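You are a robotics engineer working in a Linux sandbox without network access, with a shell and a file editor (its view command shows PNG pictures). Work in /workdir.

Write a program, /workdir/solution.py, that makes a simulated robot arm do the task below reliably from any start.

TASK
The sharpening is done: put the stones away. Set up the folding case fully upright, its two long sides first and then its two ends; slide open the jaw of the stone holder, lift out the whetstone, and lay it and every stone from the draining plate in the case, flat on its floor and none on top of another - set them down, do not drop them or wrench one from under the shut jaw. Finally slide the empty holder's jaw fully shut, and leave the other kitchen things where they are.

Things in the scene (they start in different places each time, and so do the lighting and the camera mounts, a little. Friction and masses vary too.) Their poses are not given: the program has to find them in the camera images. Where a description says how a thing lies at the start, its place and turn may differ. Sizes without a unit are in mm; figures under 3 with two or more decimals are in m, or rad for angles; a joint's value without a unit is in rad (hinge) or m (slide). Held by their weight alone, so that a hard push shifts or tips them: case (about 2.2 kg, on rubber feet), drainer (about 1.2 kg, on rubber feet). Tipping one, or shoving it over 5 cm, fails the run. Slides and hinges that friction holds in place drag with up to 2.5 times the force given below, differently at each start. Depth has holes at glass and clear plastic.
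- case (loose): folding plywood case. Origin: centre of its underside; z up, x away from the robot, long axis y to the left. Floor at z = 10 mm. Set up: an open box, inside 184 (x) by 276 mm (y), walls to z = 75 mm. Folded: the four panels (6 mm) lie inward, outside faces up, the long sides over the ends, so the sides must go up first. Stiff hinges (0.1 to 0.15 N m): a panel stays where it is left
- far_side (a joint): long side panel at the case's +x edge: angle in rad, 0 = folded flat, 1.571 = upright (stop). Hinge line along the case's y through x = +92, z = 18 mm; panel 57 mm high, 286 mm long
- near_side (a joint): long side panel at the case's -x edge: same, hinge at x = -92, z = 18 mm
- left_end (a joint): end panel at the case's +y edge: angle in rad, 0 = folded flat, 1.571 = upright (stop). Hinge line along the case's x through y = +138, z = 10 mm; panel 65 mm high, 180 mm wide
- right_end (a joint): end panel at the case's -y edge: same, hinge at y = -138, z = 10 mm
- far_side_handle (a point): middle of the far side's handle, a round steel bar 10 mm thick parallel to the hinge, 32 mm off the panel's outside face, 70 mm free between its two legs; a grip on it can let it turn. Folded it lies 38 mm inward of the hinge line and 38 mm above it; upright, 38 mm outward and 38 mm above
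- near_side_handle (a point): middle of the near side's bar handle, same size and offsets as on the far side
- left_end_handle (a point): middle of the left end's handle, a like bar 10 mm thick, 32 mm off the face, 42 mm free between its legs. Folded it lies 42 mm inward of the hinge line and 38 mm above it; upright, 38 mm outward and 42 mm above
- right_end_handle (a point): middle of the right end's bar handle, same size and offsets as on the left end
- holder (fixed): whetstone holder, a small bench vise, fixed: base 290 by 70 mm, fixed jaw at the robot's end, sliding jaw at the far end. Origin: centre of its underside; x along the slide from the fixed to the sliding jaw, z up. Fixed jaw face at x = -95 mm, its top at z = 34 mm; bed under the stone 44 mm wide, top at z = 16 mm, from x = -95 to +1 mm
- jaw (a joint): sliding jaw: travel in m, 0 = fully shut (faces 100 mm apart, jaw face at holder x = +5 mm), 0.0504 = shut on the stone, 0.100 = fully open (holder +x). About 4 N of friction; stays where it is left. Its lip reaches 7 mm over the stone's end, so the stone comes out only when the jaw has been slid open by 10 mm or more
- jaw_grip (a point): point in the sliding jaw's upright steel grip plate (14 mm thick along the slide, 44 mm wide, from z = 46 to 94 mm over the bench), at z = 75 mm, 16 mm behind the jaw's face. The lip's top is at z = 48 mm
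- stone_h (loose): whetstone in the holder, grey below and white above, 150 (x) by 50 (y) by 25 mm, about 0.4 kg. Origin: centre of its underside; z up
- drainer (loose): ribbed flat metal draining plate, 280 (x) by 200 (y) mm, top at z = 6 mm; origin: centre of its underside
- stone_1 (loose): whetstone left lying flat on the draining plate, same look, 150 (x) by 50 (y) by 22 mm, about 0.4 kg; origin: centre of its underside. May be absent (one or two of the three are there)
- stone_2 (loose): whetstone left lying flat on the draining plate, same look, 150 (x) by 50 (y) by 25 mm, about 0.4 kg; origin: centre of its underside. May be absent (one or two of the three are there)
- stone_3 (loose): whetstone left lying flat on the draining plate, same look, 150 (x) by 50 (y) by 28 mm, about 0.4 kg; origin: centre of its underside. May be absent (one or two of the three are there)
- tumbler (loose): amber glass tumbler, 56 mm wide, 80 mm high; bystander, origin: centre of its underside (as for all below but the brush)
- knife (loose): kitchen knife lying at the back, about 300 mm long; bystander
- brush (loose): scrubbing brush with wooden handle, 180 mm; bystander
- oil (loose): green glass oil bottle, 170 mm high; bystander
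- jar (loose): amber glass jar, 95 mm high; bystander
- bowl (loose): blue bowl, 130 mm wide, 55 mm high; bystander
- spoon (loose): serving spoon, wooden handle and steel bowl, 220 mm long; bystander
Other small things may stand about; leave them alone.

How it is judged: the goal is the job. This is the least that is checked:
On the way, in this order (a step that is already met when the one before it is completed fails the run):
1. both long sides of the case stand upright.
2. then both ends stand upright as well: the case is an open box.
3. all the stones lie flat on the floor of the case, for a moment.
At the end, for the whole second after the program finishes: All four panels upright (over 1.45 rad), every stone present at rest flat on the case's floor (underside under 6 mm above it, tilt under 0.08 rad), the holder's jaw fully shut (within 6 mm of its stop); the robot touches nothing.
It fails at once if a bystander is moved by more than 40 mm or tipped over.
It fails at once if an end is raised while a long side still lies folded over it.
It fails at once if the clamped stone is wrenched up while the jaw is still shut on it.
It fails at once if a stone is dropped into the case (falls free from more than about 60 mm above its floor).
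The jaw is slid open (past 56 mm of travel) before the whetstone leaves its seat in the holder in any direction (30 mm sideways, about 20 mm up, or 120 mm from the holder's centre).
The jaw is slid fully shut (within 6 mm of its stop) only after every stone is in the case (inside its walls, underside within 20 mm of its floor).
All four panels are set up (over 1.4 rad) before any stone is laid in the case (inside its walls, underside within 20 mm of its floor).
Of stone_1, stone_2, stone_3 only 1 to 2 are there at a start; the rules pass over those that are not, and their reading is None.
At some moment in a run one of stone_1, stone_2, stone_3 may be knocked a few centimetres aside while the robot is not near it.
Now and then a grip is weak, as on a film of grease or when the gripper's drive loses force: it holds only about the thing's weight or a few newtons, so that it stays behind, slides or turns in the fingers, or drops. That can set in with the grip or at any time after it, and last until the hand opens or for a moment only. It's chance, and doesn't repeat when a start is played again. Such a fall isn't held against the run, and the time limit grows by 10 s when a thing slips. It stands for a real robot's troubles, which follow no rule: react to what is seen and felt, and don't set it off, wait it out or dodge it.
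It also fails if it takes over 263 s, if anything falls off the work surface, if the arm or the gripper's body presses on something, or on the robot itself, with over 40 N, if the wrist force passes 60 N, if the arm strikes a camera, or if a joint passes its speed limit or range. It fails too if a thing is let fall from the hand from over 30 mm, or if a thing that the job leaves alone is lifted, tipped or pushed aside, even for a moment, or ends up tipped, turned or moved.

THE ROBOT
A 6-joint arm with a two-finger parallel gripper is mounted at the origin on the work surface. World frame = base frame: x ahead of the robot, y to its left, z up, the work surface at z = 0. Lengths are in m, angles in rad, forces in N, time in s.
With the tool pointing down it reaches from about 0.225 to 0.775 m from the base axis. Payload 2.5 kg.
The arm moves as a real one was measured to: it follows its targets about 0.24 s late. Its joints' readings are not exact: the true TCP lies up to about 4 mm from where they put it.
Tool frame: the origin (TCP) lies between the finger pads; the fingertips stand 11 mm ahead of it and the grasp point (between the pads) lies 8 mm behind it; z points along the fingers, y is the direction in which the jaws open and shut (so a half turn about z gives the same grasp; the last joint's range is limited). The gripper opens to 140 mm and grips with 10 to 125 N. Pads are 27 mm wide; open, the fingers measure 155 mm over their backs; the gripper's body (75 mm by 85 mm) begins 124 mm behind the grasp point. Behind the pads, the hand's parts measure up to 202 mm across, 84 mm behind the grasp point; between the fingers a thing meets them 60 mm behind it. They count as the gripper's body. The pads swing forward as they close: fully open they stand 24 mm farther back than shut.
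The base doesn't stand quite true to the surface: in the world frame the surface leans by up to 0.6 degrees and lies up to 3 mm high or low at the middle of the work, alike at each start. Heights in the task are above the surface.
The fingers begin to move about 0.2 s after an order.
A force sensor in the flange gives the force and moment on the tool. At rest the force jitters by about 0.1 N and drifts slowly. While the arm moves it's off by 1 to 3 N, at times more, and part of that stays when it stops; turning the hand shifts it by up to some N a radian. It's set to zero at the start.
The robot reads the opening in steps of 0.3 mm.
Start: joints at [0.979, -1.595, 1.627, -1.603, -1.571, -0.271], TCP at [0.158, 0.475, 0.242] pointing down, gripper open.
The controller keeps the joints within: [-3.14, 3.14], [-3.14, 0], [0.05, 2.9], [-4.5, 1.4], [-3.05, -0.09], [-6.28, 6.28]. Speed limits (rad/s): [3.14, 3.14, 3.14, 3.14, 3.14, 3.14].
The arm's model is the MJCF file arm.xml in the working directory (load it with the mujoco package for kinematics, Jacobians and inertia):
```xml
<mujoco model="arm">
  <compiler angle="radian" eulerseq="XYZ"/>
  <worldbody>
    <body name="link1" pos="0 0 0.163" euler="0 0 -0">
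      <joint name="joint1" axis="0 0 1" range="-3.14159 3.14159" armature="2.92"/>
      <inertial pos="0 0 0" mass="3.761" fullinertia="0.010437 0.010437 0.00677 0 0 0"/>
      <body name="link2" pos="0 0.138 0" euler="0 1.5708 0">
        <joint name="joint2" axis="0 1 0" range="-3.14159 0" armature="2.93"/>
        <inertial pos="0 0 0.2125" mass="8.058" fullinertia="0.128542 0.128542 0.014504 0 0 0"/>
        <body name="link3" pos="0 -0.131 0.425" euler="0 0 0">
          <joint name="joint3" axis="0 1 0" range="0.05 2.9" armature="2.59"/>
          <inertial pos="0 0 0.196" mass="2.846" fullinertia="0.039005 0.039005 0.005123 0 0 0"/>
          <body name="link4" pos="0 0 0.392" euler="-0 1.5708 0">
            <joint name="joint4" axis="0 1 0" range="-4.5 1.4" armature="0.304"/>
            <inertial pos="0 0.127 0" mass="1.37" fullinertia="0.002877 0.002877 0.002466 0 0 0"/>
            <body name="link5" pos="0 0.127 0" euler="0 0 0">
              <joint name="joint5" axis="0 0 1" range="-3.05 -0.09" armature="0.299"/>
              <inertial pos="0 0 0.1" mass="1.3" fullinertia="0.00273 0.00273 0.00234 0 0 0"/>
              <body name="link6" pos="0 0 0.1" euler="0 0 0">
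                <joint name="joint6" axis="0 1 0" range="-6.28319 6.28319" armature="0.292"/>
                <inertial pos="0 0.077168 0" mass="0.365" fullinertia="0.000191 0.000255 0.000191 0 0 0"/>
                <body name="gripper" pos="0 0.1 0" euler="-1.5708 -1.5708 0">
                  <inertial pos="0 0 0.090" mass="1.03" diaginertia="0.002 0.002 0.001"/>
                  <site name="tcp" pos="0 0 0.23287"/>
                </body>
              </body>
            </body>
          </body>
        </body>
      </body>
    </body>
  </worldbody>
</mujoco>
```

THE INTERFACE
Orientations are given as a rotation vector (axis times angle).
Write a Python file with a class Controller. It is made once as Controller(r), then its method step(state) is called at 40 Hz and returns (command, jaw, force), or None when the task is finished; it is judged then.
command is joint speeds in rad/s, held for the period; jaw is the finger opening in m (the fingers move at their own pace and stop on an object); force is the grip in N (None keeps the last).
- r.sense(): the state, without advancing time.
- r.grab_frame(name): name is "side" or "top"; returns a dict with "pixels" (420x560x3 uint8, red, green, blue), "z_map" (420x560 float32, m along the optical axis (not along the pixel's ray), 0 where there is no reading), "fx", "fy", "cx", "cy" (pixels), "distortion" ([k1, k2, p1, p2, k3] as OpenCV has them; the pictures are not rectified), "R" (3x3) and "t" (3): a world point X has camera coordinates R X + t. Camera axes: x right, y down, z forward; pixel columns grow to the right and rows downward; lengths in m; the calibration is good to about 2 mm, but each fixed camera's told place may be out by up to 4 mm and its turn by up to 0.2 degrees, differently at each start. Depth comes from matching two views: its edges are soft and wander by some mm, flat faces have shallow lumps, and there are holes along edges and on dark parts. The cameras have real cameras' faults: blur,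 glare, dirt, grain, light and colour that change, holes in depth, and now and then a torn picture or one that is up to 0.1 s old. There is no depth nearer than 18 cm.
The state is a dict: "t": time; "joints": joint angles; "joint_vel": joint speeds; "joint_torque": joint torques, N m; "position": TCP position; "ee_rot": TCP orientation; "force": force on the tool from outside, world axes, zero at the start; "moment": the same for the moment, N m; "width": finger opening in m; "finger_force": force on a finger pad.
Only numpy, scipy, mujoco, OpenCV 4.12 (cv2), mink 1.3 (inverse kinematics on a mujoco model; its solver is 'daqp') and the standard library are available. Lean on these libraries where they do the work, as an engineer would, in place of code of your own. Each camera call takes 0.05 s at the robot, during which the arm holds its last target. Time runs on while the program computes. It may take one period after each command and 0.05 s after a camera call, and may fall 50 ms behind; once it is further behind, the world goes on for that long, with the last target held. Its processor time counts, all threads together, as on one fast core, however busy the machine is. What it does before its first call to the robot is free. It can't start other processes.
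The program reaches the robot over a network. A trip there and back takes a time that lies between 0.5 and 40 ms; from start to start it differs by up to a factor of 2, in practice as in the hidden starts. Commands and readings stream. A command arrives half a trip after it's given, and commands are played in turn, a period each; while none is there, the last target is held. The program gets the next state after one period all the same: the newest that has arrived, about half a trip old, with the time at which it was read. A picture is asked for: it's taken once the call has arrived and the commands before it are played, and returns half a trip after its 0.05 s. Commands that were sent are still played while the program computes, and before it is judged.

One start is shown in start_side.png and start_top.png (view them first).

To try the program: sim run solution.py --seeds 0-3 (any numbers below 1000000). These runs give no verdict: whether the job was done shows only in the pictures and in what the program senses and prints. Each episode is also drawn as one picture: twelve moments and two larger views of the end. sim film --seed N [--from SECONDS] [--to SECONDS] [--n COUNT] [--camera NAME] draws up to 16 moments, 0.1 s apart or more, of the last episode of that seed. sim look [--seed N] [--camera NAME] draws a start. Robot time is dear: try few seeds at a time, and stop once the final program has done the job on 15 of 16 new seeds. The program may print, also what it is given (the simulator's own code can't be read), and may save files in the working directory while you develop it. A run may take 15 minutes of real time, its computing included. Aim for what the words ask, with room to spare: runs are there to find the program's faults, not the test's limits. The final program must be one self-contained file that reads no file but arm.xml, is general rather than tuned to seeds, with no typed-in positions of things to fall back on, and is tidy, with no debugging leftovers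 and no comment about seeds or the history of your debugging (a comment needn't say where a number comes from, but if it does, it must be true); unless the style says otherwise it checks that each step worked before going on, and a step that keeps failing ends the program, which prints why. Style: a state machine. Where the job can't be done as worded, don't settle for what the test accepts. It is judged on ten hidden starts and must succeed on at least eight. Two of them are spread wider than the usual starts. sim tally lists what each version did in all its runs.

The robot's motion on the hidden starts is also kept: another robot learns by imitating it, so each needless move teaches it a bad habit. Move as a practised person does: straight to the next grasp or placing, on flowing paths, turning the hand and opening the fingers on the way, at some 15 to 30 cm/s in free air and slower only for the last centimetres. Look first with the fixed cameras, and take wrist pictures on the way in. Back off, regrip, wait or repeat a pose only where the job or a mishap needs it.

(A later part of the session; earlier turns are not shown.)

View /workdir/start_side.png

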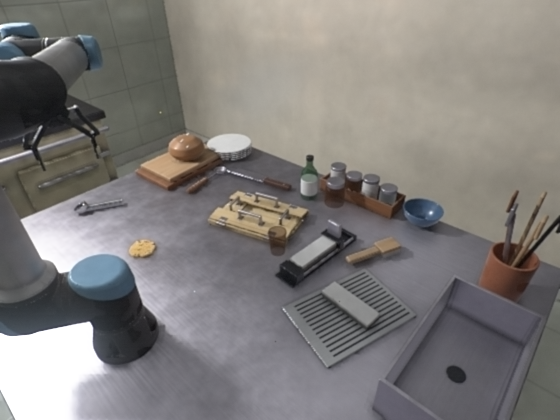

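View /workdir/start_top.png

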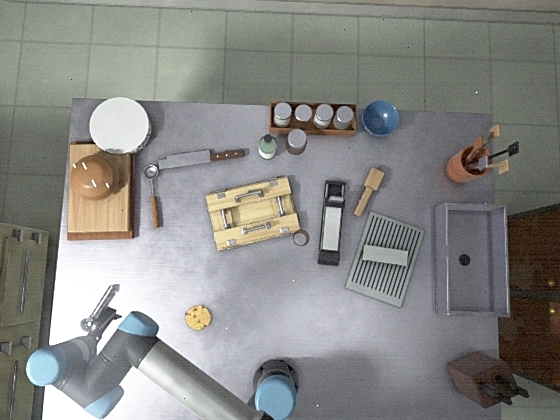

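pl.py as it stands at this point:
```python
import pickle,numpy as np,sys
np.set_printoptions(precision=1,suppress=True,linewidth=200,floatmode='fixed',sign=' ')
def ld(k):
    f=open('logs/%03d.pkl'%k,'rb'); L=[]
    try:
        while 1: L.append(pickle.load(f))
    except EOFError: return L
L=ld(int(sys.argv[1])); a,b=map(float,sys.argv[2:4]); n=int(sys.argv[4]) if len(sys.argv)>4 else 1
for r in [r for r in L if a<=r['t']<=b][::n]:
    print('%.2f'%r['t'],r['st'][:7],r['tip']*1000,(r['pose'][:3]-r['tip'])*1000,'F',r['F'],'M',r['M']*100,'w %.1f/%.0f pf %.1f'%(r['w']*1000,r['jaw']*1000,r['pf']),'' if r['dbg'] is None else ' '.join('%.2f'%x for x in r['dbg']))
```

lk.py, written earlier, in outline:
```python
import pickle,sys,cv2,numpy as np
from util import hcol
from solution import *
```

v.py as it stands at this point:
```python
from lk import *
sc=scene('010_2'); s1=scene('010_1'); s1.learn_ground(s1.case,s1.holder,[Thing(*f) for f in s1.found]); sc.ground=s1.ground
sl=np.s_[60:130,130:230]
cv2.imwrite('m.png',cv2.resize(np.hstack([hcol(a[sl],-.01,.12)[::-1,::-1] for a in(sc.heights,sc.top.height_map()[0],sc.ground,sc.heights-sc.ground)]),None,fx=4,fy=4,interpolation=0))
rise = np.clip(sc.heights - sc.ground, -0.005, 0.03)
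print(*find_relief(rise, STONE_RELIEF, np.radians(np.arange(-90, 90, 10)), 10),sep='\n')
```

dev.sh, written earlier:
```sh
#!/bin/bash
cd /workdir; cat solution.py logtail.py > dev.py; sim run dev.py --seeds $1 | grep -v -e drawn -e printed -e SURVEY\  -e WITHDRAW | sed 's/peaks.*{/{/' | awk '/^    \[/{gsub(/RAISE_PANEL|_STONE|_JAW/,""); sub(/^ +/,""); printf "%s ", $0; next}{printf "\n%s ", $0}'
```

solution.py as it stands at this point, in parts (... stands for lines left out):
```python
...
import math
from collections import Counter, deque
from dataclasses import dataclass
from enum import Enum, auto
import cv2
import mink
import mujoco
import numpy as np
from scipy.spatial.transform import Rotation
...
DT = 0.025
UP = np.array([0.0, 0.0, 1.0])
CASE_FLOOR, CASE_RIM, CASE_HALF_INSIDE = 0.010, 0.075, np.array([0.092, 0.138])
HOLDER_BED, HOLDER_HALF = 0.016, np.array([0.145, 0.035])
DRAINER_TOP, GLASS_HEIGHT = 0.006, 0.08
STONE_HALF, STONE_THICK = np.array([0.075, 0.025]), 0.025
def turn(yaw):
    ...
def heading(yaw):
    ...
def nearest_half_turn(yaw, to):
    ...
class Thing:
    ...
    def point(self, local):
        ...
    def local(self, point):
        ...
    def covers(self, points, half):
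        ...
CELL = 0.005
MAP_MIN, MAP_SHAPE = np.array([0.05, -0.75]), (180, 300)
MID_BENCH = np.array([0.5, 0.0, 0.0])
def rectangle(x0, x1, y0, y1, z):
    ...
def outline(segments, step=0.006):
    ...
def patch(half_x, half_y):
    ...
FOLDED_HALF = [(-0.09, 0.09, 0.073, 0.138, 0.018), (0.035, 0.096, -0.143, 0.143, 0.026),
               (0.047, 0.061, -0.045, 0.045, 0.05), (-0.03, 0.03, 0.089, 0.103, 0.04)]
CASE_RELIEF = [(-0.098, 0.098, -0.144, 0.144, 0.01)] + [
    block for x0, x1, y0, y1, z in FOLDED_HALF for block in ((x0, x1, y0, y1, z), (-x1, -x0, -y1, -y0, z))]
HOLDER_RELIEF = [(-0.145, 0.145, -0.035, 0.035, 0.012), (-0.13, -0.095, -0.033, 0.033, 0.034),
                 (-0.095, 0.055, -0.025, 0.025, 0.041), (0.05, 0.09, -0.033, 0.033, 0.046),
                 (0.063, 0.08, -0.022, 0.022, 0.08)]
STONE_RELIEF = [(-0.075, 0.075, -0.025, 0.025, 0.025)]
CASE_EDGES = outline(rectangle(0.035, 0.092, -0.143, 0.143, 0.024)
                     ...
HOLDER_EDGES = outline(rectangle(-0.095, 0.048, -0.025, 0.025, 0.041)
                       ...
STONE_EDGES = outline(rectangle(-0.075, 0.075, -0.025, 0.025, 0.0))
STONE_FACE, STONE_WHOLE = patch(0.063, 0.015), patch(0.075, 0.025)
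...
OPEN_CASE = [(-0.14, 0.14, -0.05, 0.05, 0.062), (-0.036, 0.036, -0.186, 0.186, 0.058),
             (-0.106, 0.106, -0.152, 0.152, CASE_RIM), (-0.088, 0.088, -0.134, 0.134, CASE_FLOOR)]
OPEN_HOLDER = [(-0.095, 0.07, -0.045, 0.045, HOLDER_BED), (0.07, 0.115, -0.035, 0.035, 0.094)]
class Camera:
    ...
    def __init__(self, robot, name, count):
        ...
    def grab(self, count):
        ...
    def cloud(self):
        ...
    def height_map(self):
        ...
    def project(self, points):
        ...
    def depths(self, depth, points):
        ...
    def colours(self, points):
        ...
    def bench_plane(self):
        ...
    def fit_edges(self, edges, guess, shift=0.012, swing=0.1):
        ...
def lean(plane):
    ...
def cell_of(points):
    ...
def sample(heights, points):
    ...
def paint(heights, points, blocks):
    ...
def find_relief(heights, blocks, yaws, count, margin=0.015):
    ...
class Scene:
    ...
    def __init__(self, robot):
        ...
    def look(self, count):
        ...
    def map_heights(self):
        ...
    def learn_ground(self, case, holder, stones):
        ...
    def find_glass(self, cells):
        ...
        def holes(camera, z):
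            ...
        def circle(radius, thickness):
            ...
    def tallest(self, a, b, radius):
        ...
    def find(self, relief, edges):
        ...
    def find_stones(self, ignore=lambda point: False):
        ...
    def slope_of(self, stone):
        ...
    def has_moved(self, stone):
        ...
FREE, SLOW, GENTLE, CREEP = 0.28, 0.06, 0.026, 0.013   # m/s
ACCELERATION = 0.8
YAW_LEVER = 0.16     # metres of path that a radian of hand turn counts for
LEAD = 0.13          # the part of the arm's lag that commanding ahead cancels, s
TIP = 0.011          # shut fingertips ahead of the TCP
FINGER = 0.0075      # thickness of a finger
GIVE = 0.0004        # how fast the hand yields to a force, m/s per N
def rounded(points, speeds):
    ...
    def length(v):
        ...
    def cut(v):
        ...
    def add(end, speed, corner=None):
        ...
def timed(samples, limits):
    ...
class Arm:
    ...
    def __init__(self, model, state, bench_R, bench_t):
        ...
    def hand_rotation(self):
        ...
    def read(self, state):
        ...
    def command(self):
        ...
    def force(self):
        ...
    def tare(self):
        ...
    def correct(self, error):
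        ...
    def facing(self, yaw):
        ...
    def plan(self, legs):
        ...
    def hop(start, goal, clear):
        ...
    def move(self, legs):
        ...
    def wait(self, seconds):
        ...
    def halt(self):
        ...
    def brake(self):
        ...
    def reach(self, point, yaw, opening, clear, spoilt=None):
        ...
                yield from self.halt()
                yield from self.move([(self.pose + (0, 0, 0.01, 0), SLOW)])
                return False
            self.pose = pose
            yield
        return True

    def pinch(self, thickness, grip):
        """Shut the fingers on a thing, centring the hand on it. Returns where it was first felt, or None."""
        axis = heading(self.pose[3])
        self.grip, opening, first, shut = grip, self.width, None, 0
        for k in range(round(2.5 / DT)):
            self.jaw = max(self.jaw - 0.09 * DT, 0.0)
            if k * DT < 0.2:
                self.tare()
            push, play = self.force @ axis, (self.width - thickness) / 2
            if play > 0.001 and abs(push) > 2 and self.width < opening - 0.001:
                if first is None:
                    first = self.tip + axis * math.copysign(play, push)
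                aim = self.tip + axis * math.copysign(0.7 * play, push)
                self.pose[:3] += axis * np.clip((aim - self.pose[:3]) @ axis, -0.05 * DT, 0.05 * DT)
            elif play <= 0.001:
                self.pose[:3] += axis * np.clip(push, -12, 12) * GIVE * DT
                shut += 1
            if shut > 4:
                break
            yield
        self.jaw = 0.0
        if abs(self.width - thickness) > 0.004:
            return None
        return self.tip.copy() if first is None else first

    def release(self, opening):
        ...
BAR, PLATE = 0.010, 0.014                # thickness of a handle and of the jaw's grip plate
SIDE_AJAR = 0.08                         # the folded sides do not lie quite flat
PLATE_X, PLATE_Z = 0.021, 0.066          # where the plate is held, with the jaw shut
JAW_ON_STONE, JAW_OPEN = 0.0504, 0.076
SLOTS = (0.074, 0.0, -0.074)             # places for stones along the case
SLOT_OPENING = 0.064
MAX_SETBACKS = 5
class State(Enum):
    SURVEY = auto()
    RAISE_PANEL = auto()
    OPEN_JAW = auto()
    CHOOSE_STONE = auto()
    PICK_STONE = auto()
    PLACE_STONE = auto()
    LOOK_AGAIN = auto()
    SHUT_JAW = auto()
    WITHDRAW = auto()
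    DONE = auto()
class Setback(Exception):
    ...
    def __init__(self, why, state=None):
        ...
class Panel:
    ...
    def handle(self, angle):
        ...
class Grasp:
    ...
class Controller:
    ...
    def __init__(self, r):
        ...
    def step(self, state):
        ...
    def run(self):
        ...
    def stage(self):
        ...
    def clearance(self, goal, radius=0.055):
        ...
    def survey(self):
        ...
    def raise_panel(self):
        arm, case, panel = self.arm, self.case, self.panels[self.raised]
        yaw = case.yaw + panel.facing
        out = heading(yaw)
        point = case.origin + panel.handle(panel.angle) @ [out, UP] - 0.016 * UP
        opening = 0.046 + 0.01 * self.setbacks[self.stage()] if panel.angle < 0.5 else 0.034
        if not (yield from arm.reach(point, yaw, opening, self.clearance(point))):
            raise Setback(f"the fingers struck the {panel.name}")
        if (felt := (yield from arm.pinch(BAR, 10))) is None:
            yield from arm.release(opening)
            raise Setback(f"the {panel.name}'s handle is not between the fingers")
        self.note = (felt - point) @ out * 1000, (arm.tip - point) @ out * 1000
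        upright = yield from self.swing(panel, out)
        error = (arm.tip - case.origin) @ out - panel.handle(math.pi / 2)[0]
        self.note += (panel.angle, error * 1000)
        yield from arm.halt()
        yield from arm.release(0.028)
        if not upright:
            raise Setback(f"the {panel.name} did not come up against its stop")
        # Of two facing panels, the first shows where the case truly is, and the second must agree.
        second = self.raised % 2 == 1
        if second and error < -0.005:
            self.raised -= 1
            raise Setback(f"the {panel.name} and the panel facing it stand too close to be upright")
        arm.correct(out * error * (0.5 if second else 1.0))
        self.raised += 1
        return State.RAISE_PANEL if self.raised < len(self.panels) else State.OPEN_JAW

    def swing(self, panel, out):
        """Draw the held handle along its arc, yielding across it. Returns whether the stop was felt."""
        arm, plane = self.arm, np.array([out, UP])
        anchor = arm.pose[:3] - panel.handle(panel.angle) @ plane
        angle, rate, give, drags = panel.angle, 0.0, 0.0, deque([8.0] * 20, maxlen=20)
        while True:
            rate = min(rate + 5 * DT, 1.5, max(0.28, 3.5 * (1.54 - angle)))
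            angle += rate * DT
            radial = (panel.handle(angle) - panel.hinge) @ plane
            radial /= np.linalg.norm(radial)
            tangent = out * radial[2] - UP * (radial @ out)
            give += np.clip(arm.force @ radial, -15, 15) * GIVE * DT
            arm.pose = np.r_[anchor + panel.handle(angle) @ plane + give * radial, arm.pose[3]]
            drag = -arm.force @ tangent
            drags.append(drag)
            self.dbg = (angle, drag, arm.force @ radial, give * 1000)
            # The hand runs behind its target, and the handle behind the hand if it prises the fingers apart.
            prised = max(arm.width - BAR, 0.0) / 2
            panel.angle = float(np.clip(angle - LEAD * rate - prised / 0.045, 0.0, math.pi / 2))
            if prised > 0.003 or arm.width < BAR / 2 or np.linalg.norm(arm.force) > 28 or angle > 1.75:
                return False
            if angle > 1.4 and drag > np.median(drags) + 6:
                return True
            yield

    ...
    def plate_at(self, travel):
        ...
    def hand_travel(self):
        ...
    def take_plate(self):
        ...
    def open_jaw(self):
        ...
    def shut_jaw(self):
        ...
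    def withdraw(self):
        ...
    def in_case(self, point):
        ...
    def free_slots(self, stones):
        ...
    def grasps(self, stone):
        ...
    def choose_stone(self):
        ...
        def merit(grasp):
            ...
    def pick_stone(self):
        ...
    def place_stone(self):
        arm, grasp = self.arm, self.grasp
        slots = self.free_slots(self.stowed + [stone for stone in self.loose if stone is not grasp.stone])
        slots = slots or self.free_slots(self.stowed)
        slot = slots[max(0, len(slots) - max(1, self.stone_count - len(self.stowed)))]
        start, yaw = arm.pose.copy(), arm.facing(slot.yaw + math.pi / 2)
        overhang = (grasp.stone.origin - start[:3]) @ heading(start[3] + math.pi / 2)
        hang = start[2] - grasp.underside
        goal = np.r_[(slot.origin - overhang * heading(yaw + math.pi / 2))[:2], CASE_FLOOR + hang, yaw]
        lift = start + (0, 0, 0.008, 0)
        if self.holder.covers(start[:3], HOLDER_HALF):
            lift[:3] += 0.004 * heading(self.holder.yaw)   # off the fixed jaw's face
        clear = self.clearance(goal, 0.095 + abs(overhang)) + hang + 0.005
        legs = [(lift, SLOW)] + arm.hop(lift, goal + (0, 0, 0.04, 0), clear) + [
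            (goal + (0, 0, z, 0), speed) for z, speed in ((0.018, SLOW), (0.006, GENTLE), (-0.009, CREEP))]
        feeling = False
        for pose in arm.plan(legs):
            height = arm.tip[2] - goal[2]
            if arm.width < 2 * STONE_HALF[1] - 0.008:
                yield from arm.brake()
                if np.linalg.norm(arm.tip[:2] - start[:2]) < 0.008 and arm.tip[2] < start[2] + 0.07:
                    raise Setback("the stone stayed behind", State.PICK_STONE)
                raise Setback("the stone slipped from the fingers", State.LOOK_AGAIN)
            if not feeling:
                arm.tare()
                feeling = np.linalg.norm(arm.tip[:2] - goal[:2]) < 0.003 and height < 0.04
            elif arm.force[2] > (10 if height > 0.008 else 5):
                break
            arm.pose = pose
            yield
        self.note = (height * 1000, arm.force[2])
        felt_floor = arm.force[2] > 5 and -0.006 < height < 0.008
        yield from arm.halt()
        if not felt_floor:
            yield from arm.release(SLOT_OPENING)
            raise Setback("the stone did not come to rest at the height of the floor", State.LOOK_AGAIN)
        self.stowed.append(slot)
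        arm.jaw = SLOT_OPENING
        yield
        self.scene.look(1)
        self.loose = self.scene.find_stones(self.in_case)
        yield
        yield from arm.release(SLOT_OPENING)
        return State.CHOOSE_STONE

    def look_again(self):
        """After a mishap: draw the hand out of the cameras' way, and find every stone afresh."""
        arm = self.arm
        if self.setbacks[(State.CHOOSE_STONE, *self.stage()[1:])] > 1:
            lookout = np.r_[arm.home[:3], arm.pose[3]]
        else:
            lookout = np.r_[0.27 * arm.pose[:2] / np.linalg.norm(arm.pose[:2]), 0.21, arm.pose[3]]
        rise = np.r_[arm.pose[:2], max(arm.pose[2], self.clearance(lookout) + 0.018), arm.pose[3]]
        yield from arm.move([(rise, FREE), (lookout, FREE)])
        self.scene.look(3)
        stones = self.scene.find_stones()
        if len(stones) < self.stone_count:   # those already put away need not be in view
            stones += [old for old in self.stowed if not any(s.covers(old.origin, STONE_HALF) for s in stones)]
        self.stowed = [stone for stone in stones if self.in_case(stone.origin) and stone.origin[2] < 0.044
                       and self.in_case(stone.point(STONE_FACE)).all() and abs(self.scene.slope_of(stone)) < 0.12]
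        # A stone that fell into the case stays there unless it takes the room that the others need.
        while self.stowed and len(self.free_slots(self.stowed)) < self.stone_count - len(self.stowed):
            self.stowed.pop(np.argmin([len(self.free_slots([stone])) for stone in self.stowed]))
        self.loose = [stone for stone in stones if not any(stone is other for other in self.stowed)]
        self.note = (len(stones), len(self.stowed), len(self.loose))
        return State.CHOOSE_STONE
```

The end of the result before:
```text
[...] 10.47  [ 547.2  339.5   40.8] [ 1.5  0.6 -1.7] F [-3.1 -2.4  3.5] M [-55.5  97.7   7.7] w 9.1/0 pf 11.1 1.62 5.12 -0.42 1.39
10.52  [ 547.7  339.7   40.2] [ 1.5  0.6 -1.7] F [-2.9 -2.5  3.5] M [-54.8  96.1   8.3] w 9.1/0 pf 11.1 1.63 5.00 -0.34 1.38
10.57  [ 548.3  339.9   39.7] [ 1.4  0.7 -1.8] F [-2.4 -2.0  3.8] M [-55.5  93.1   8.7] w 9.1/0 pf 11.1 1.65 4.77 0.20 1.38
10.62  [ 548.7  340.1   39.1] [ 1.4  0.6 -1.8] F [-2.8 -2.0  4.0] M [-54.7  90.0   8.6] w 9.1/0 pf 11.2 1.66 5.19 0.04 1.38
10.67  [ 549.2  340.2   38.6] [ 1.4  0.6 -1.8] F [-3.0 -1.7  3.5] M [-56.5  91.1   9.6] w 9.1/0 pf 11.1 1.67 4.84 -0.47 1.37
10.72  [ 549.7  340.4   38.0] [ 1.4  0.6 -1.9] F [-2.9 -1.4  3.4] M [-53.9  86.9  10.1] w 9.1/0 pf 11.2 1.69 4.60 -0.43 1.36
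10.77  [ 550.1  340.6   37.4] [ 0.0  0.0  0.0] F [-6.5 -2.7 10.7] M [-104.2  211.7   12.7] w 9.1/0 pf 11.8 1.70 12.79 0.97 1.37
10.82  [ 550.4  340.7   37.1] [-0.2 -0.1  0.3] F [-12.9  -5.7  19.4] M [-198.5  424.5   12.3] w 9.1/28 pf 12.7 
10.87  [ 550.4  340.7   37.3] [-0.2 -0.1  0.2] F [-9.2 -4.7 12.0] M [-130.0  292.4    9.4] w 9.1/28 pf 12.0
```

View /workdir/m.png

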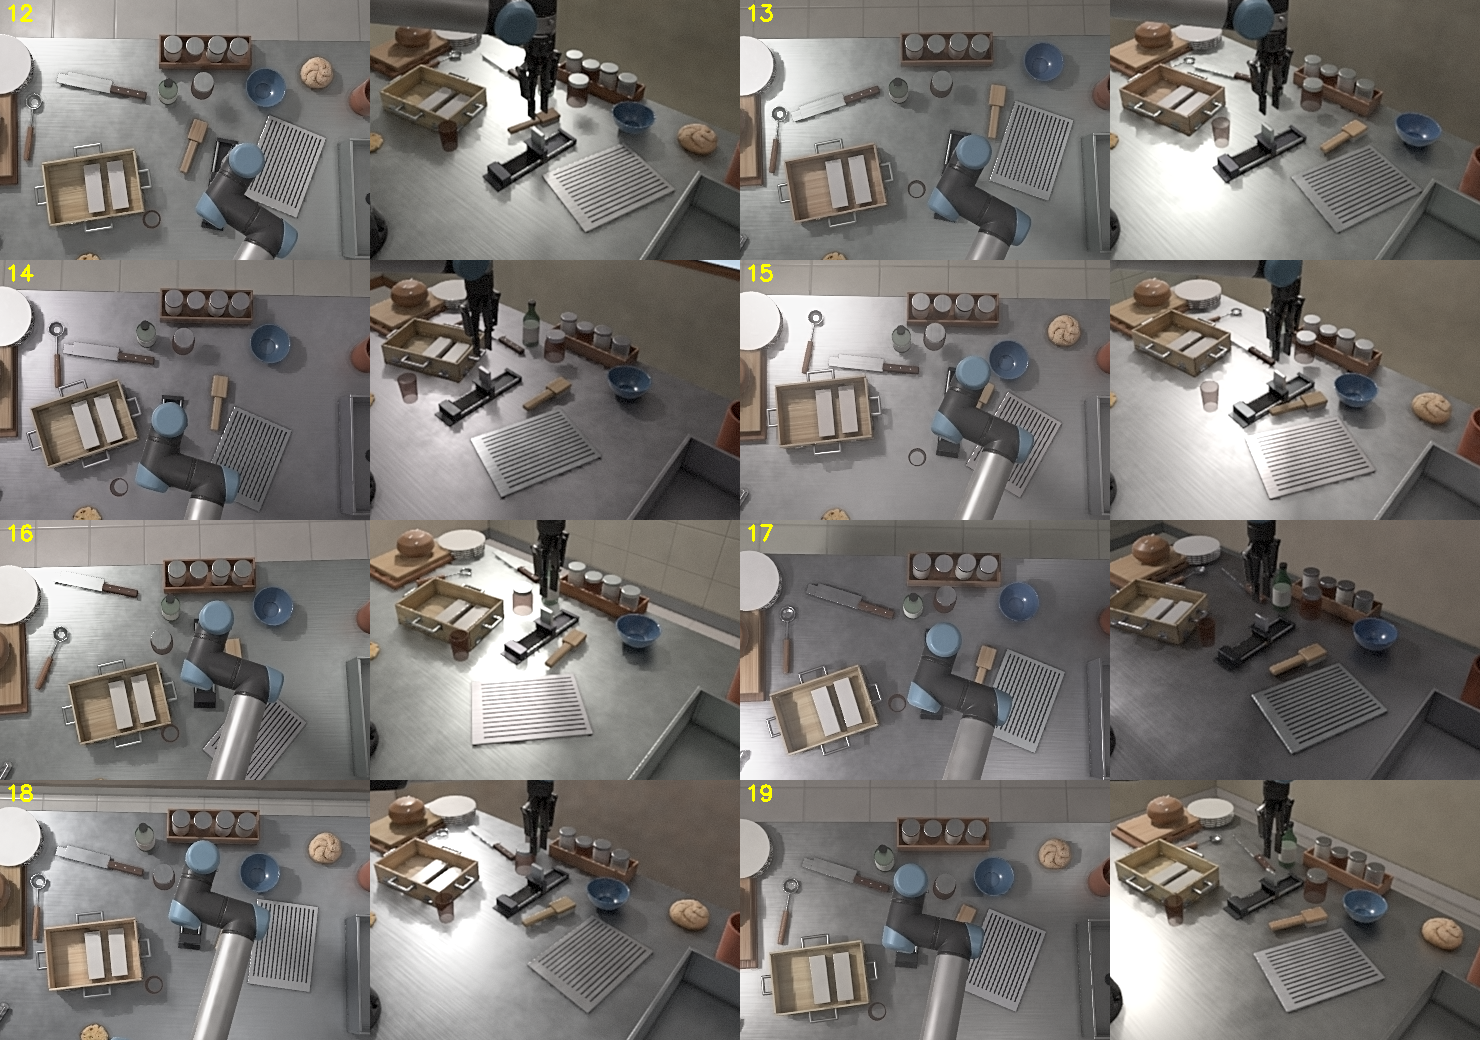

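```bash
cd /workdir; python - <<'E'
s=open('solution.py').read()
s=s.replace("def pinch(self, thickness, grip):","def pinch(self, thickness, grip, rate=0.1):").replace("self.jaw - 0.09 * DT","self.jaw - rate * DT")
a=s.index("        point = case.origin + panel.handle(panel.angle)"); b=s.index("    def swing")
s=s[:a]+'''        point = case.origin + panel.handle(panel.angle) @ [out, UP] - 0.018 * UP
        first = self.raised % 2 == 0   # of two facing panels, the first is found by sight alone
        opening = 0.034
        if panel.angle < 0.5:
            opening = (0.044 if first else 0.034) + 0.01 * self.setbacks[self.stage()]
        if not (yield from arm.reach(point, yaw, opening, self.clearance(point))):
            raise Setback(f"the fingers struck the {panel.name}")
        felt = yield from arm.pinch(BAR, 10, 0.06 if first else 0.08)
        if felt is None:
            yield from arm.release(opening)
            raise Setback(f"the {panel.name}'s handle is not between the fingers")
        self.note = (felt - point) @ out * 1000, (arm.tip - point) @ out * 1000
        if first and panel.angle <= SIDE_AJAR:
            arm.correct(out * ((felt - point) @ out))
        upright = yield from self.swing(panel, out)
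        error = (arm.tip - case.origin) @ out - panel.handle(math.pi / 2)[0]
        self.note += (self.dbg[0], error * 1000)
        yield from arm.halt()
        yield from arm.release(max(0.028, arm.width + 0.006))
        if not upright:
            raise Setback(f"the {panel.name} did not come up against its stop")
        if not first and error < -0.005:
            self.raised -= 1
            raise Setback(f"the {panel.name} and the panel facing it stand too close to be upright")
        case.origin += out * error
        self.raised += 1
        return State.RAISE_PANEL if self.raised < len(self.panels) else State.OPEN_JAW

'''+s[b:]
s=s.replace('''            arm.pose = np.r_[anchor''','''            # The bar rolls on the pad that pushes it; rising with the roll keeps the case from being dragged.
            if angle < 0.9:
                anchor[2] += BAR / 2 * rate * DT
            arm.pose = np.r_[anchor''').replace("angle > 1.75","angle > 1.8")
open('solution.py','w').write(s)
E
./dev.sh 17; ./dev.sh 19;  python pl.py 22 19.2 21.7 2 | cut -c1-6,14-200
```

```bash
cd /workdir; (cat solution.py; cat <<'E'

class Controller(Controller):
    def raise_panel(self):
        sc,c,h=self.scene,self.case,self.holder
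        cells = np.dstack([*(np.indices(MAP_SHAPE) * CELL + MAP_MIN[:, None, None]), np.zeros(MAP_SHAPE)])
        tall=cells[(sc.heights>.125)&(cells[...,0]>.35)]
        def near(p,yaw):
            l=Thing(p,yaw).local(tall); l=l[abs(l[:,1])<.045]
            return min(abs(l[:,0]).min(initial=9),.3)*1000
        d=[near(c.point((.13,0,0)),c.yaw),near(c.point((0,-.176,0)),c.yaw+1.57),near(c.point((0,.176,0)),c.yaw+1.57),near(self.plate_at(JAW_OPEN),h.yaw),near(h.point((-.02,0,0)),h.yaw+1.57)]
        st=sc._st; d.append(min(near(s.origin,s.yaw+1.57) for s in st)); self.loose=st
        rooms=[[g.room for g in self.grasps(s)][6]*1000 for s in st]
        print('R case %.2f %.2f %.2f holder %.2f %.2f %.2f'%(*c.origin[:2],c.yaw,*h.origin[:2],h.yaw),'n',len(st),'tall',np.round(d),'room',np.round(rooms),'z',[round(s.origin[2]*1000) for s in st],'first top %.3f'%self.clearance(c.point((-.054,0,0))))
        yield
        return State.DONE
_lg=Scene.learn_ground
def lg(s,c,h,st): s._st=st; _lg(s,c,h,st)
Scene.learn_ground=lg
E
) > surv.py; sim run surv.py --seeds 100-159 | grep -e '  R ' -e SURVEY -e rror -e stopped
```

```text

seed 17: ran (49.26 s, 1.18 s of it while the program computed) 
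  {'wrist_N': 21.54, 'joint_speed': 0.49} 
    log 21 [6.6]  -0.33 -0.33 1.68 0.44 [11.3]  -0.22 -0.22 1.63 0.63 [16.8]  -2.03 -1.28 1.64 0.63 [21.9]  0.02 0.02 1.62 0.08 [25.7] OPEN 1.31 [28.6] PICK 1.56 0.00 [32.7] PLACE 0.97 15.44 [32.7] CHOOSE 1.00 34.00 76.00 408.00 -326.60 34.06 0.00 [37.2] PICK -0.10 0.02 [42.1] PLACE 0.46 11.20 [47.2] SHUT -0.37 5.94 
1 run 
seed 19: ran (48.61 s, 1.08 s of it while the program computed) 
  {'wrist_N': 22.94, 'joint_speed': 0.5} 
    log 22 [6.6]  3.37 2.19 1.69 -0.87 [11.3]  0.36 0.36 1.63 0.61 [16.8]  -2.88 -1.53 1.64 1.21 [21.9]  0.12 0.12 1.62 0.15 [25.8] OPEN -0.14 [28.7] PICK -0.11 0.00 [32.7] PLACE 1.14 14.51 [32.7] CHOOSE 1.00 34.00 76.00 520.00 -229.60 29.62 0.00 [36.8] PICK -2.93 0.00 [41.3] PLACE 0.77 14.39 [46.5] SHUT -1.00 4.57 
1 run 19.22  [ 434.7  199.7   29.7] [ 0.1  0.1  0.3] F [ 0.3 -0.1  0.1] M [-0.0  1.9 -2.3] w 33.9/22 pf 0.0 
19.27  [ 434.7  199.7   29.6] [ 0.1  0.0  0.4] F [ 0.2 -0.1  0.1] M [-0.1  1.2 -2.2] w 33.9/18 pf 0.0 
19.32  [ 434.8  199.7   29.7] [ 0.0  0.0  0.3] F [-0.3  0.3  0.4] M [-0.9  1.3 -0.9] w 33.1/14 pf 0.0 
19.37  [ 434.9  199.8   29.8] [-0.0  0.0  0.2] F [-0.2  0.3  0.6] M [-1.7  0.8 -1.8] w 29.4/10 pf 0.0 
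19.42  [ 434.8  199.7   29.8] [ 0.0  0.1  0.2] F [-0.1  0.1  0.3] M [-1.0 -0.3 -1.2] w 25.4/6 pf 0.0 
19.47  [ 434.8  199.7   29.9] [-0.0  0.0  0.1] F [-0.0  0.3  0.3] M [-1.8  1.3 -1.3] w 21.4/2 pf 0.0 
19.52  [ 434.8  199.7   29.9] [-0.0  0.0  0.1] F [-0.1  0.1  0.4] M [-1.4  0.2 -2.5] w 17.4/0 pf 0.0 
19.57  [ 434.8  199.7   30.0] [-0.0  0.0  0.0] F [-0.4 -0.0  0.2] M [-0.1  0.8 -1.2] w 13.4/0 pf 0.0 
19.62  [ 434.8  199.7   30.0] [-0.0 -0.0  0.0] F [-0.1 -4.0  2.4] M [-116.0   -7.8    1.6] w 9.4/0 pf 5.3 
19.67  [ 434.9  199.6   30.0] [-0.0  0.1 -0.0] F [-1.0 -0.8  0.7] M [-32.7   9.6   4.0] w 9.1/0 pf 10.6 
19.72  [ 434.9  199.6   30.0] [ 0.0 -0.2  0.4] F [-0.6 -0.7  0.9] M [-26.4   6.7   4.4] w 9.1/0 pf 10.6 0.01 -1.14 0.17 0.00
19.77  [ 434.8  199.6   30.0] [ 0.2 -1.1  1.4] F [-0.5 -0.3  0.7] M [-22.3   2.1   4.7] w 9.1/0 pf 10.5 0.03 -0.68 0.29 0.01
19.82  [ 434.8  199.5   30.2] [ 0.4 -2.4  2.8] F [ 1.1  0.6 -4.2] M [ 28.0 -52.3   4.8] w 9.1/0 pf 10.2 0.07 3.26 -2.74 -0.03
19.87  [ 434.9  199.1   30.6] [ 0.6 -4.0  4.4] F [ 2.8  1.0 -6.6] M [  52.7 -103.0    5.3] w 9.1/0 pf 10.0 0.11 4.80 -4.53 -0.11
19.92  [ 434.9  198.3   31.6] [ 0.9 -5.8  5.8] F [ 2.5  1.5 -6.9] M [ 68.5 -90.9   2.3] w 9.1/0 pf 10.0 0.17 5.11 -4.73 -0.20
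19.97  [ 435.1  196.9   33.1] [ 1.2 -7.6  6.9] F [ 2.7  2.7 -6.3] M [ 87.6 -85.1   2.3] w 9.1/0 pf 10.0 0.24 5.35 -3.94 -0.28
20.02  [ 435.3  194.9   35.1] [ 1.5 -9.2  7.4] F [ 1.8  3.4 -6.6] M [109.9 -71.7   3.6] w 9.1/0 pf 10.0 0.32 5.97 -4.24 -0.37
20.07  [ 435.7  192.2   37.5] [  1.6 -10.3   7.3] F [ 1.2  4.0 -6.5] M [131.9 -56.6   3.4] w 9.1/0 pf 10.0 0.39 6.17 -4.26 -0.46
20.12  [ 436.2  189.1   40.1] [  1.7 -11.0   6.6] F [ 1.3  5.3 -5.7] M [149.3 -34.4   3.9] w 9.1/0 pf 10.0 0.47 6.74 -3.56 -0.54
20.17  [ 436.7  185.5   42.6] [  1.8 -11.4   5.8] F [ 1.1  4.9 -4.3] M [164.3 -13.3   3.3] w 9.1/0 pf 10.0 0.54 5.76 -2.77 -0.59
20.22  [ 437.2  181.8   44.8] [  1.9 -11.8   5.0] F [ 0.6  5.6 -3.4] M [ 179.5    3.7    4.6] w 9.1/0 pf 10.0 0.62 6.06 -2.18 -0.64
20.27  [ 437.7  178.0   46.8] [  1.9 -12.0   4.1] F [-0.4  5.4 -2.9] M [ 190.0   20.6    4.1] w 9.1/0 pf 10.0 0.69 5.75 -2.15 -0.68
20.32  [ 438.3  174.0   48.5] [  1.9 -12.2   3.1] F [-1.8  6.0 -1.6] M [ 199.0   39.1    4.9] w 9.1/0 pf 10.0 0.77 6.25 -1.18 -0.71
20.37  [ 438.8  169.9   49.9] [  2.0 -12.3   2.3] F [-2.0  7.3 -0.5] M [ 207.8   57.7    6.6] w 9.1/0 pf 10.0 0.84 7.51 -0.55 -0.73
20.42  [ 439.4  165.9   51.0] [  2.0 -12.3   1.2] F [-2.5  7.2  1.5] M [ 210.8   79.8    8.6] w 9.1/0 pf 10.1 0.92 7.61 0.91 -0.72
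20.47  [ 440.1  161.7   51.8] [  1.9 -12.3  -0.2] F [-3.1  6.5  1.6] M [ 210.0  101.0    7.2] w 9.1/0 pf 10.1 0.99 7.05 0.46 -0.71
20.52  [ 440.6  157.6   52.2] [  1.9 -12.3  -1.3] F [-3.2  7.1  3.4] M [ 207.0  137.2    8.9] w 9.1/0 pf 10.2 1.07 8.11 1.61 -0.68
20.57  [ 441.3  153.4   52.2] [  1.8 -12.1  -2.4] F [-5.0  6.5  5.8] M [ 199.3  159.0    7.3] w 9.1/0 pf 10.3 1.14 8.57 3.33 -0.61
20.62  [ 441.9  149.3   51.7] [  1.7 -11.5  -3.1] F [-5.0  6.6  6.4] M [ 186.6  150.2    9.3] w 9.1/0 pf 10.3 1.21 9.07 3.35 -0.54
20.67  [ 442.5  145.1   50.9] [  1.5 -10.2  -3.5] F [-4.7  5.1  6.1] M [ 175.0  131.8    7.7] w 9.1/0 pf 10.3 1.27 7.77 3.19 -0.48
20.72  [ 443.1  141.2   49.9] [ 1.3 -8.6 -3.5] F [-4.0  4.2  5.2] M [ 159.6  117.5    6.0] w 9.1/0 pf 10.2 1.31 6.59 2.48 -0.43
20.77  [ 443.7  137.8   48.7] [ 1.0 -7.1 -3.3] F [-2.8  3.7  5.0] M [ 154.9  102.3    6.7] w 9.1/0 pf 10.2 1.35 5.98 2.39 -0.38
20.82  [ 444.1  135.0   47.5] [ 0.8 -5.8 -3.0] F [-3.5  4.8  5.2] M [ 152.3   94.6    6.8] w 9.1/0 pf 10.2 1.38 7.21 1.71 -0.34
20.87  [ 444.4  132.7   46.4] [ 0.7 -4.8 -2.7] F [-3.1  4.7  5.3] M [ 149.8   86.5    7.7] w 9.1/0 pf 10.2 1.41 7.18 1.73 -0.31
20.92  [ 444.6  130.8   45.4] [ 0.6 -3.9 -2.3] F [-2.5  4.2  5.7] M [ 142.5   86.1    7.2] w 9.1/0 pf 10.2 1.43 6.88 2.22 -0.27
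20.97  [ 444.9  129.2   44.5] [ 0.4 -3.2 -2.0] F [-2.8  3.9  4.2] M [ 152.3   80.9    7.0] w 9.1/0 pf 10.1 1.45 5.90 1.02 -0.24
21.02  [ 445.0  128.0   43.8] [ 0.4 -2.7 -1.7] F [-2.7  3.7  4.4] M [ 148.8   83.2    7.5] w 9.1/0 pf 10.1 1.46 5.80 1.18 -0.22
21.07  [ 445.2  127.0   43.1] [ 0.3 -2.3 -1.5] F [-1.8  3.6  4.6] M [ 136.0   79.9    6.1] w 9.1/0 pf 10.1 1.48 5.79 1.43 -0.18
21.12  [ 445.3  126.2   42.5] [ 0.3 -2.2 -1.4] F [-2.1  3.6  5.2] M [ 136.3   83.4    6.1] w 9.1/0 pf 10.2 1.49 6.25 1.76 -0.14
21.17  [ 445.4  125.5   42.1] [ 0.3 -2.1 -1.4] F [-2.4  3.8  4.4] M [ 137.6   84.3    8.3] w 9.1/0 pf 10.1 1.51 5.97 0.88 -0.12
21.22  [ 445.5  124.8   41.6] [ 0.3 -2.1 -1.4] F [-3.1  4.4  4.3] M [ 133.6   84.2    8.0] w 9.1/0 pf 10.1 1.52 6.43 0.32 -0.11
21.27  [ 445.6  124.2   41.2] [ 0.3 -2.1 -1.4] F [-3.1  4.1  4.7] M [ 130.6   86.7    8.3] w 9.1/0 pf 10.1 1.53 6.48 0.67 -0.10
21.32  [ 445.7  123.6   40.7] [ 0.3 -2.1 -1.5] F [-2.2  3.9  4.3] M [ 144.4   83.4    8.2] w 9.1/0 pf 10.1 1.55 5.95 0.56 -0.08
21.37  [ 445.7  123.0   40.2] [ 0.3 -2.1 -1.5] F [-2.4  3.6  4.8] M [ 138.3   80.8    7.7] w 9.1/0 pf 10.1 1.56 6.10 0.94 -0.07
21.42  [ 445.8  122.4   39.7] [ 0.3 -2.1 -1.5] F [-2.3  2.8  4.9] M [ 126.7   81.7    5.5] w 9.1/0 pf 10.1 1.58 5.60 1.48 -0.04
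21.47  [ 445.9  121.9   39.2] [ 0.3 -2.1 -1.6] F [-2.7  3.1  4.9] M [ 134.3   82.9    5.7] w 9.1/0 pf 10.1 1.59 5.87 1.26 -0.02
21.52  [ 446.0  121.2   38.7] [ 0.3 -2.1 -1.6] F [-3.0  3.9  4.8] M [ 133.6   83.8    6.2] w 9.1/0 pf 10.1 1.60 6.40 0.52 -0.01
21.57  [ 446.1  120.7   38.2] [ 0.3 -2.1 -1.6] F [-2.8  3.3  4.9] M [ 126.9   83.5    8.5] w 9.1/0 pf 10.1 1.62 6.03 0.86 -0.00
21.62  [ 446.3  120.3   37.8] [-0.1  0.1  0.2] F [-7.4  7.9 15.3] M [ 273.9  228.2   10.2] w 9.1/28 pf 11.0 
21.67  [ 446.4  120.3   37.6] [-0.2  0.2  0.4] F [-8.5 10.2 19.9] M [ 363.5  274.1   12.5] w 9.1/28 pf 11.5
```

```text
    R case 0.57 0.17 0.13 holder 0.54 -0.05 -0.01 n 1 tall [300. 300. 300. 300. 300. 300.] room [34.] z [29] first top 0.090
    R case 0.56 0.27 0.28 holder 0.55 0.03 -0.13 n 2 tall [300. 300. 300. 300. 300. 300.] room [34. 34.] z [33, 31] first top 0.090
    R case 0.56 0.25 0.20 holder 0.46 -0.02 -0.09 n 1 tall [300.  99. 300.  92. 300. 300.] room [34.] z [32] first top 0.090
    R case 0.46 0.26 0.34 holder 0.54 -0.21 -0.07 n 1 tall [300. 300. 300. 300. 300. 300.] room [34.] z [34] first top 0.090
    R case 0.44 0.31 0.15 holder 0.50 0.03 -0.12 n 1 tall [300. 300. 300. 300. 300. 300.] room [34.] z [29] first top 0.090
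    R case 0.57 0.12 0.25 holder 0.58 -0.18 -0.09 n 2 tall [300. 300. 300. 300. 300. 300.] room [34. 34.] z [26, 29] first top 0.090
    R case 0.43 0.30 0.23 holder 0.57 -0.18 -0.07 n 2 tall [300. 300. 300. 300. 300. 300.] room [34. 34.] z [26, 30] first top 0.090
    R case 0.60 0.14 0.31 holder 0.61 -0.18 0.00 n 1 tall [300. 300. 300. 300. 300. 300.] room [34.] z [26] first top 0.109
    R case 0.47 0.24 0.19 holder 0.53 -0.16 -0.01 n 1 tall [300. 300. 300. 300. 300. 300.] room [34.] z [30] first top 0.090
    R case 0.45 0.27 0.21 holder 0.46 -0.03 -0.10 n 2 tall [300. 300. 300. 300. 300. 300.] room [34. 34.] z [31, 28] first top 0.090
    R case 0.53 0.12 0.25 holder 0.45 -0.12 -0.07 n 2 tall [300. 300. 300. 300. 300. 300.] room [34. 34.] z [33, 27] first top 0.102
    R case 0.52 0.17 0.29 holder 0.47 -0.08 -0.01 n 1 tall [300. 300. 300. 300. 300. 300.] room [34.] z [33] first top 0.090
    R case 0.56 0.20 0.12 holder 0.54 -0.20 -0.14 n 1 tall [300. 300. 300. 300. 300. 300.] room [34.] z [31] first top 0.090
    R case 0.54 0.27 0.23 holder 0.58 -0.02 -0.13 n 2 tall [300. 300. 300. 300. 300. 294.] room [34. 34.] z [27, 30] first top 0.090
    R case 0.51 0.22 0.34 holder 0.50 -0.10 -0.20 n 1 tall [300. 300. 300. 300. 300. 300.] room [34.] z [27] first top 0.090
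    R case 0.46 0.23 0.34 holder 0.46 -0.07 -0.13 n 2 tall [300. 300. 300. 300. 300. 300.] room [34. 34.] z [28, 32] first top 0.090
    R case 0.55 0.29 0.37 holder 0.62 0.01 -0.09 n 2 tall [300. 300. 300. 300. 300. 300.] room [34. 34.] z [30, 25] first top 0.090
    R case 0.46 0.26 0.21 holder 0.51 -0.00 -0.13 n 2 tall [300. 300. 300. 300. 300. 300.] room [34. 34.] z [31, 26] first top 0.090
    R case 0.46 0.22 0.18 holder 0.45 -0.04 -0.03 n 2 tall [300. 300. 300. 300. 300. 300.] room [34. 31.] z [34, 26] first top 0.090
    R case 0.49 0.20 0.16 holder 0.47 -0.15 -0.19 n 2 tall [300. 300. 300. 300. 300. 300.] room [34. 34.] z [32, 31] first top 0.090
    R case 0.57 0.20 0.29 holder 0.61 -0.21 -0.13 n 1 tall [300. 300. 300. 300. 300. 300.] room [34.] z [27] first top 0.090
    R case 0.56 0.16 0.27 holder 0.45 -0.13 -0.13 n 1 tall [300. 300. 300. 300. 300. 300.] room [34.] z [31] first top 0.090
    R case 0.54 0.18 0.17 holder 0.55 -0.16 -0.19 n 1 tall [300. 300. 300. 300. 300. 300.] room [34.] z [27] first top 0.090
    R case 0.59 0.18 0.17 holder 0.55 -0.09 -0.13 n 2 tall [300. 300. 300. 300. 300. 300.] room [34. 34.] z [27, 29] first top 0.090
    R case 0.54 0.16 0.31 holder 0.63 -0.08 -0.09 n 1 tall [300. 300. 300. 300. 300. 300.] room [34.] z [30] first top 0.090
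    R case 0.50 0.22 0.17 holder 0.47 -0.07 -0.03 n 1 tall [300. 300. 300. 300. 300. 300.] room [34.] z [30] first top 0.090
    R case 0.52 0.22 0.25 holder 0.51 -0.02 -0.04 n 1 tall [300. 300. 300. 300. 300. 300.] room [34.] z [33] first top 0.090
    R case 0.45 0.25 0.20 holder 0.58 -0.04 -0.03 n 2 tall [300. 300. 300. 300. 300. 300.] room [34. 34.] z [29, 34] first top 0.090
    R case 0.55 0.25 0.23 holder 0.62 -0.14 -0.02 n 1 tall [300. 300. 300. 300. 300. 300.] room [34.] z [27] first top 0.090
    R case 0.47 0.22 0.35 holder 0.49 -0.18 -0.12 n 2 tall [300. 300. 300. 300. 300. 300.] room [34. 34.] z [27, 28] first top 0.090
    R case 0.52 0.21 0.36 holder 0.52 -0.14 -0.13 n 1 tall [300. 300. 300. 300. 300. 300.] room [34.] z [29] first top 0.090
    R case 0.49 0.28 0.16 holder 0.49 -0.11 -0.09 n 1 tall [300. 300. 300. 300. 300. 300.] room [34.] z [31] first top 0.090
    R case 0.47 0.29 0.35 holder 0.50 -0.08 -0.01 n 1 tall [300. 300. 300. 300. 300. 300.] room [34.] z [25] first top 0.090
    R case 0.52 0.24 0.27 holder 0.46 0.00 -0.04 n 2 tall [300. 300. 300. 300. 300. 300.] room [34. 34.] z [33, 26] first top 0.090
    R case 0.50 0.23 0.32 holder 0.47 -0.06 -0.07 n 1 tall [300. 300. 300. 300. 300. 300.] room [34.] z [29] first top 0.090
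    R case 0.55 0.18 0.38 holder 0.60 -0.12 -0.10 n 1 tall [300. 300. 300. 300. 300. 300.] room [34.] z [29] first top 0.090
    R case 0.55 0.21 0.25 holder 0.56 -0.17 -0.17 n 2 tall [300. 300. 300. 300. 300. 300.] room [34. 34.] z [33, 31] first top 0.090
    R case 0.58 0.21 0.28 holder 0.43 -0.09 -0.12 n 1 tall [300. 300. 300. 300. 300. 300.] room [34.] z [33] first top 0.090
    R case 0.55 0.12 0.36 holder 0.57 -0.20 -0.17 n 1 tall [300. 300. 300. 300. 300. 300.] room [34.] z [32] first top 0.090
    R case 0.59 0.19 0.14 holder 0.59 -0.11 -0.15 n 1 tall [300. 300. 300. 300. 300. 300.] room [34.] z [27] first top 0.090
    R case 0.46 0.26 0.18 holder 0.60 -0.05 -0.15 n 1 tall [300. 300. 300. 300. 300. 300.] room [34.] z [28] first top 0.090
    R case 0.52 0.24 0.17 holder 0.54 -0.12 -0.13 n 1 tall [300. 300. 300. 300. 300. 300.] room [34.] z [26] first top 0.090
    R case 0.45 0.28 0.37 holder 0.58 0.03 -0.15 n 1 tall [300. 300. 300.  93. 300. 300.] room [34.] z [31] first top 0.090
    R case 0.53 0.25 0.29 holder 0.50 -0.02 -0.16 n 2 tall [300. 300. 300. 300. 300. 300.] room [34. 34.] z [33, 27] first top 0.090
    R case 0.56 0.22 0.15 holder 0.55 -0.11 -0.04 n 1 tall [300. 300. 300. 300. 300. 300.] room [34.] z [28] first top 0.090
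    R case 0.49 0.27 0.16 holder 0.58 -0.12 -0.05 n 2 tall [300. 300. 300. 300. 300. 300.] room [34. 34.] z [27, 33] first top 0.090
    R case 0.57 0.22 0.13 holder 0.50 -0.05 -0.07 n 2 tall [300. 300. 300. 300. 300. 300.] room [34. 34.] z [29, 29] first top 0.090
    R case 0.52 0.18 0.30 holder 0.49 -0.06 -0.18 n 2 tall [300. 300. 300. 300. 300. 257.] room [34. 34.] z [32, 29] first top 0.090
    R case 0.51 0.30 0.30 holder 0.53 -0.17 -0.15 n 2 tall [300. 300. 300. 300. 300. 300.] room [34. 34.] z [31, 27] first top 0.090
    R case 0.56 0.25 0.31 holder 0.47 -0.13 0.00 n 2 tall [300. 300. 300. 300. 300. 300.] room [34. 34.] z [26, 29] first top 0.090
    R case 0.55 0.25 0.20 holder 0.52 -0.04 -0.18 n 2 tall [300. 300. 300. 300. 300. 300.] room [34. 34.] z [31, 33] first top 0.090
    R case 0.44 0.26 0.30 holder 0.44 -0.05 -0.02 n 2 tall [300. 300. 300. 300. 300. 300.] room [34. 34.] z [34, 29] first top 0.146
    R case 0.48 0.25 0.26 holder 0.57 -0.11 -0.13 n 1 tall [300. 300. 300. 300. 300. 300.] room [34.] z [27] first top 0.090
    R case 0.49 0.23 0.28 holder 0.47 -0.02 -0.10 n 2 tall [300. 300. 300. 300. 300. 300.] room [34. 34.] z [33, 27] first top 0.090
    R case 0.53 0.26 0.17 holder 0.62 -0.05 -0.03 n 1 tall [300. 300. 300. 300. 300. 300.] room [34.] z [28] first top 0.090
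    R case 0.57 0.19 0.28 holder 0.62 -0.11 -0.03 n 1 tall [300. 300. 300. 300. 300. 300.] room [34.] z [29] first top 0.143
    R case 0.59 0.14 0.29 holder 0.48 -0.17 -0.13 n 1 tall [300. 300. 300. 300. 300. 300.] room [34.] z [28] first top 0.090
    R case 0.52 0.17 0.17 holder 0.47 -0.07 -0.05 n 1 tall [300. 300. 300. 300. 300. 300.] room [34.] z [26] first top 0.090
    R case 0.45 0.28 0.28 holder 0.62 -0.12 -0.01 n 2 tall [300. 300. 300. 300. 300. 300.] room [34. 34.] z [28, 31] first top 0.090
    R case 0.54 0.14 0.20 holder 0.51 -0.13 -0.00 n 2 tall [300. 300. 300. 300. 300. 300.] room [34. 34.] z [33, 28] first top 0.090
```

```bash
cd /workdir; cat > v.py <<'E'
from lk import *
import glob,os
for f in sorted(glob.glob('looks/*_2.pkl')):
    k=f[6:9]; a=scene(k+'_1'); b=scene(k+'_2'); out=[]
    for o,y in a.found:
        st=Thing(o,y); p=st.point(STONE_WHOLE); d0=a.side.depths(a.side.depth,p); d=a.side.depths(b.side.depth,p)-d0
        mv=min([(np.linalg.norm(st.local(o2)[:2]),tuple((st.local(o2)[:2]*1000).round())) for o2,_ in b.found],default=(0,None))
        out.append('%s %.2f'%(np.array(mv[1]),np.mean((d0>0)&(d>.016)&(d<.08))))
    print(k,*out,sep=' | ')
E
python v.py
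python - <<'E'
s=open('solution.py').read()
a=s.index("        self.stowed.append(slot)"); b=s.index("        return State.CHOOSE_STONE\n\n    def look_again")
s=s[:a]+'''        self.stowed.append(slot)
        self.loose = [stone for stone in self.loose if stone is not grasp.stone and self.in_case(stone.origin)]
        missing = self.stone_count - len(self.stowed) - len(self.loose)
        if missing > 0:   # look for the next stone while the fingers open
            arm.jaw = SLOT_OPENING
            yield
            self.scene.look(1)
            self.loose += self.scene.find_stones(self.in_case)[:missing]
            yield
        yield from arm.release(SLOT_OPENING)
'''+s[b:]
s=s.replace("        stones = self.scene.find_stones()\n","        stones = self.scene.find_stones()[:self.stone_count]\n")
open('solution.py','w').write(s)
E
cat > inj2.py <<'E'

_C2 = Controller
class Controller(_C2):
    until=-1; done=None
    def step(self, state):
        out=super().step(state)
        if self.done is None: self.done=set()
        a=self.arm; key=None
        if out is None: return out
        if self.state is State.RAISE_PANEL and self.dbg and self.dbg[0]>[.5,1.3,1.0,1.5][self.raised]: key=self.raised
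        if self.state is State.OPEN_JAW and a.width<.016 and self.hand_travel()>.053: key='o'
        if self.state is State.SHUT_JAW and a.width<.016 and self.hand_travel()<.06: key='s'
        if key is not None and key not in self.done: self.done.add(key); self.until=state['t']+5; print('inject',key)
        if out[1]>.02: self.until=-1
        if state['t']<self.until: out=(out[0],0.03,out[2])
        return out
E
cat solution.py logtail.py inj2.py > devinj.py; sim run devinj.py --seeds 20
```

```text
001 | [-1. -0.] 0.00
002 | [41. 63.] 0.88 | [ 0. -0.] 0.00
003 | [0. 0.] 0.00
004 | [0. 0.] 0.00 | [ 0. -0.] 0.00
005 | [ 33. -60.] 0.87
006 | [0. 0.] 0.00 | [-1. -0.] 0.00
007 | [64.  6.] 0.34 | [-1. -1.] 0.00
008 | [-55.  16.] 0.48
009 | [-0.  0.] 0.00 | [  3. -51.] 0.87
010 | [42. -7.] 0.23
011 | [-0. -0.] 0.00
012 | [31. 21.] 0.42
013 | [0. 0.] 0.01
014 | [-37. -31.] 0.60
015 | [-17. -69.] 0.86
016 | [-7. 35.] 0.53
017 | [-0. -0.] 0.00
018 | [ 18. -48.] 0.88
019 | [47. 39.] 0.62
020 | [ 4. 55.] 0.69
021 | [ 18. -48.] 0.85
022 | [ 4. 55.] 0.70
seed 20: ran (62.33 s, 1.02 s of it while the program computed)
  peaks (forces smoothed over 0.04 s; joint_speed as a share of its limit): {'wrist_N': 26.24, 'joint_speed': 0.5}
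  printed:
    log 23
    [1.3] SURVEY 
    inject 0
    RAISE_PANEL: the near side did not come up against its stop
    [8.2] RAISE_PANEL 1.47 0.69 1.69 2.54
    inject 1
    RAISE_PANEL: the far side did not come up against its stop
    [14.2] RAISE_PANEL 1.94 1.35 1.64 2.95
    inject 2
    RAISE_PANEL: the left end did not come up against its stop
    [20.9] RAISE_PANEL -0.04 -0.04 1.59 -1.02
    inject 3
    RAISE_PANEL: the right end did not come up against its stop
    [27.1] RAISE_PANEL 3.71 2.80 1.55 -0.09
    inject o
    OPEN_JAW: the jaw did not slide open
    [32.7] OPEN_JAW -3.68
    [35.6] PICK_STONE 0.56 0.00
    PLACE_STONE: the stone stayed behind
    [36.2] PLACE_STONE 
    [38.1] PICK_STONE 0.29 0.00
    PLACE_STONE: the stone stayed behind
    [38.7] PLACE_STONE 
    [40.5] PICK_STONE -0.42 0.00
    [44.3] PLACE_STONE 1.42 13.71
    [44.3] CHOOSE_STONE 1.00 34.00 76.00 391.40 -183.40 26.49 0.00
    [48.2] PICK_STONE -1.67 0.01
    [52.5] PLACE_STONE 0.77 6.77
    inject s
    SHUT_JAW: the jaw did not come up against its stop
    [60.3] SHUT_JAW -0.69 8.62
    [61.0] WITHDRAW 
seed 20 drawn, picture: /workdir/pics/film_114_20.png
1 run
```

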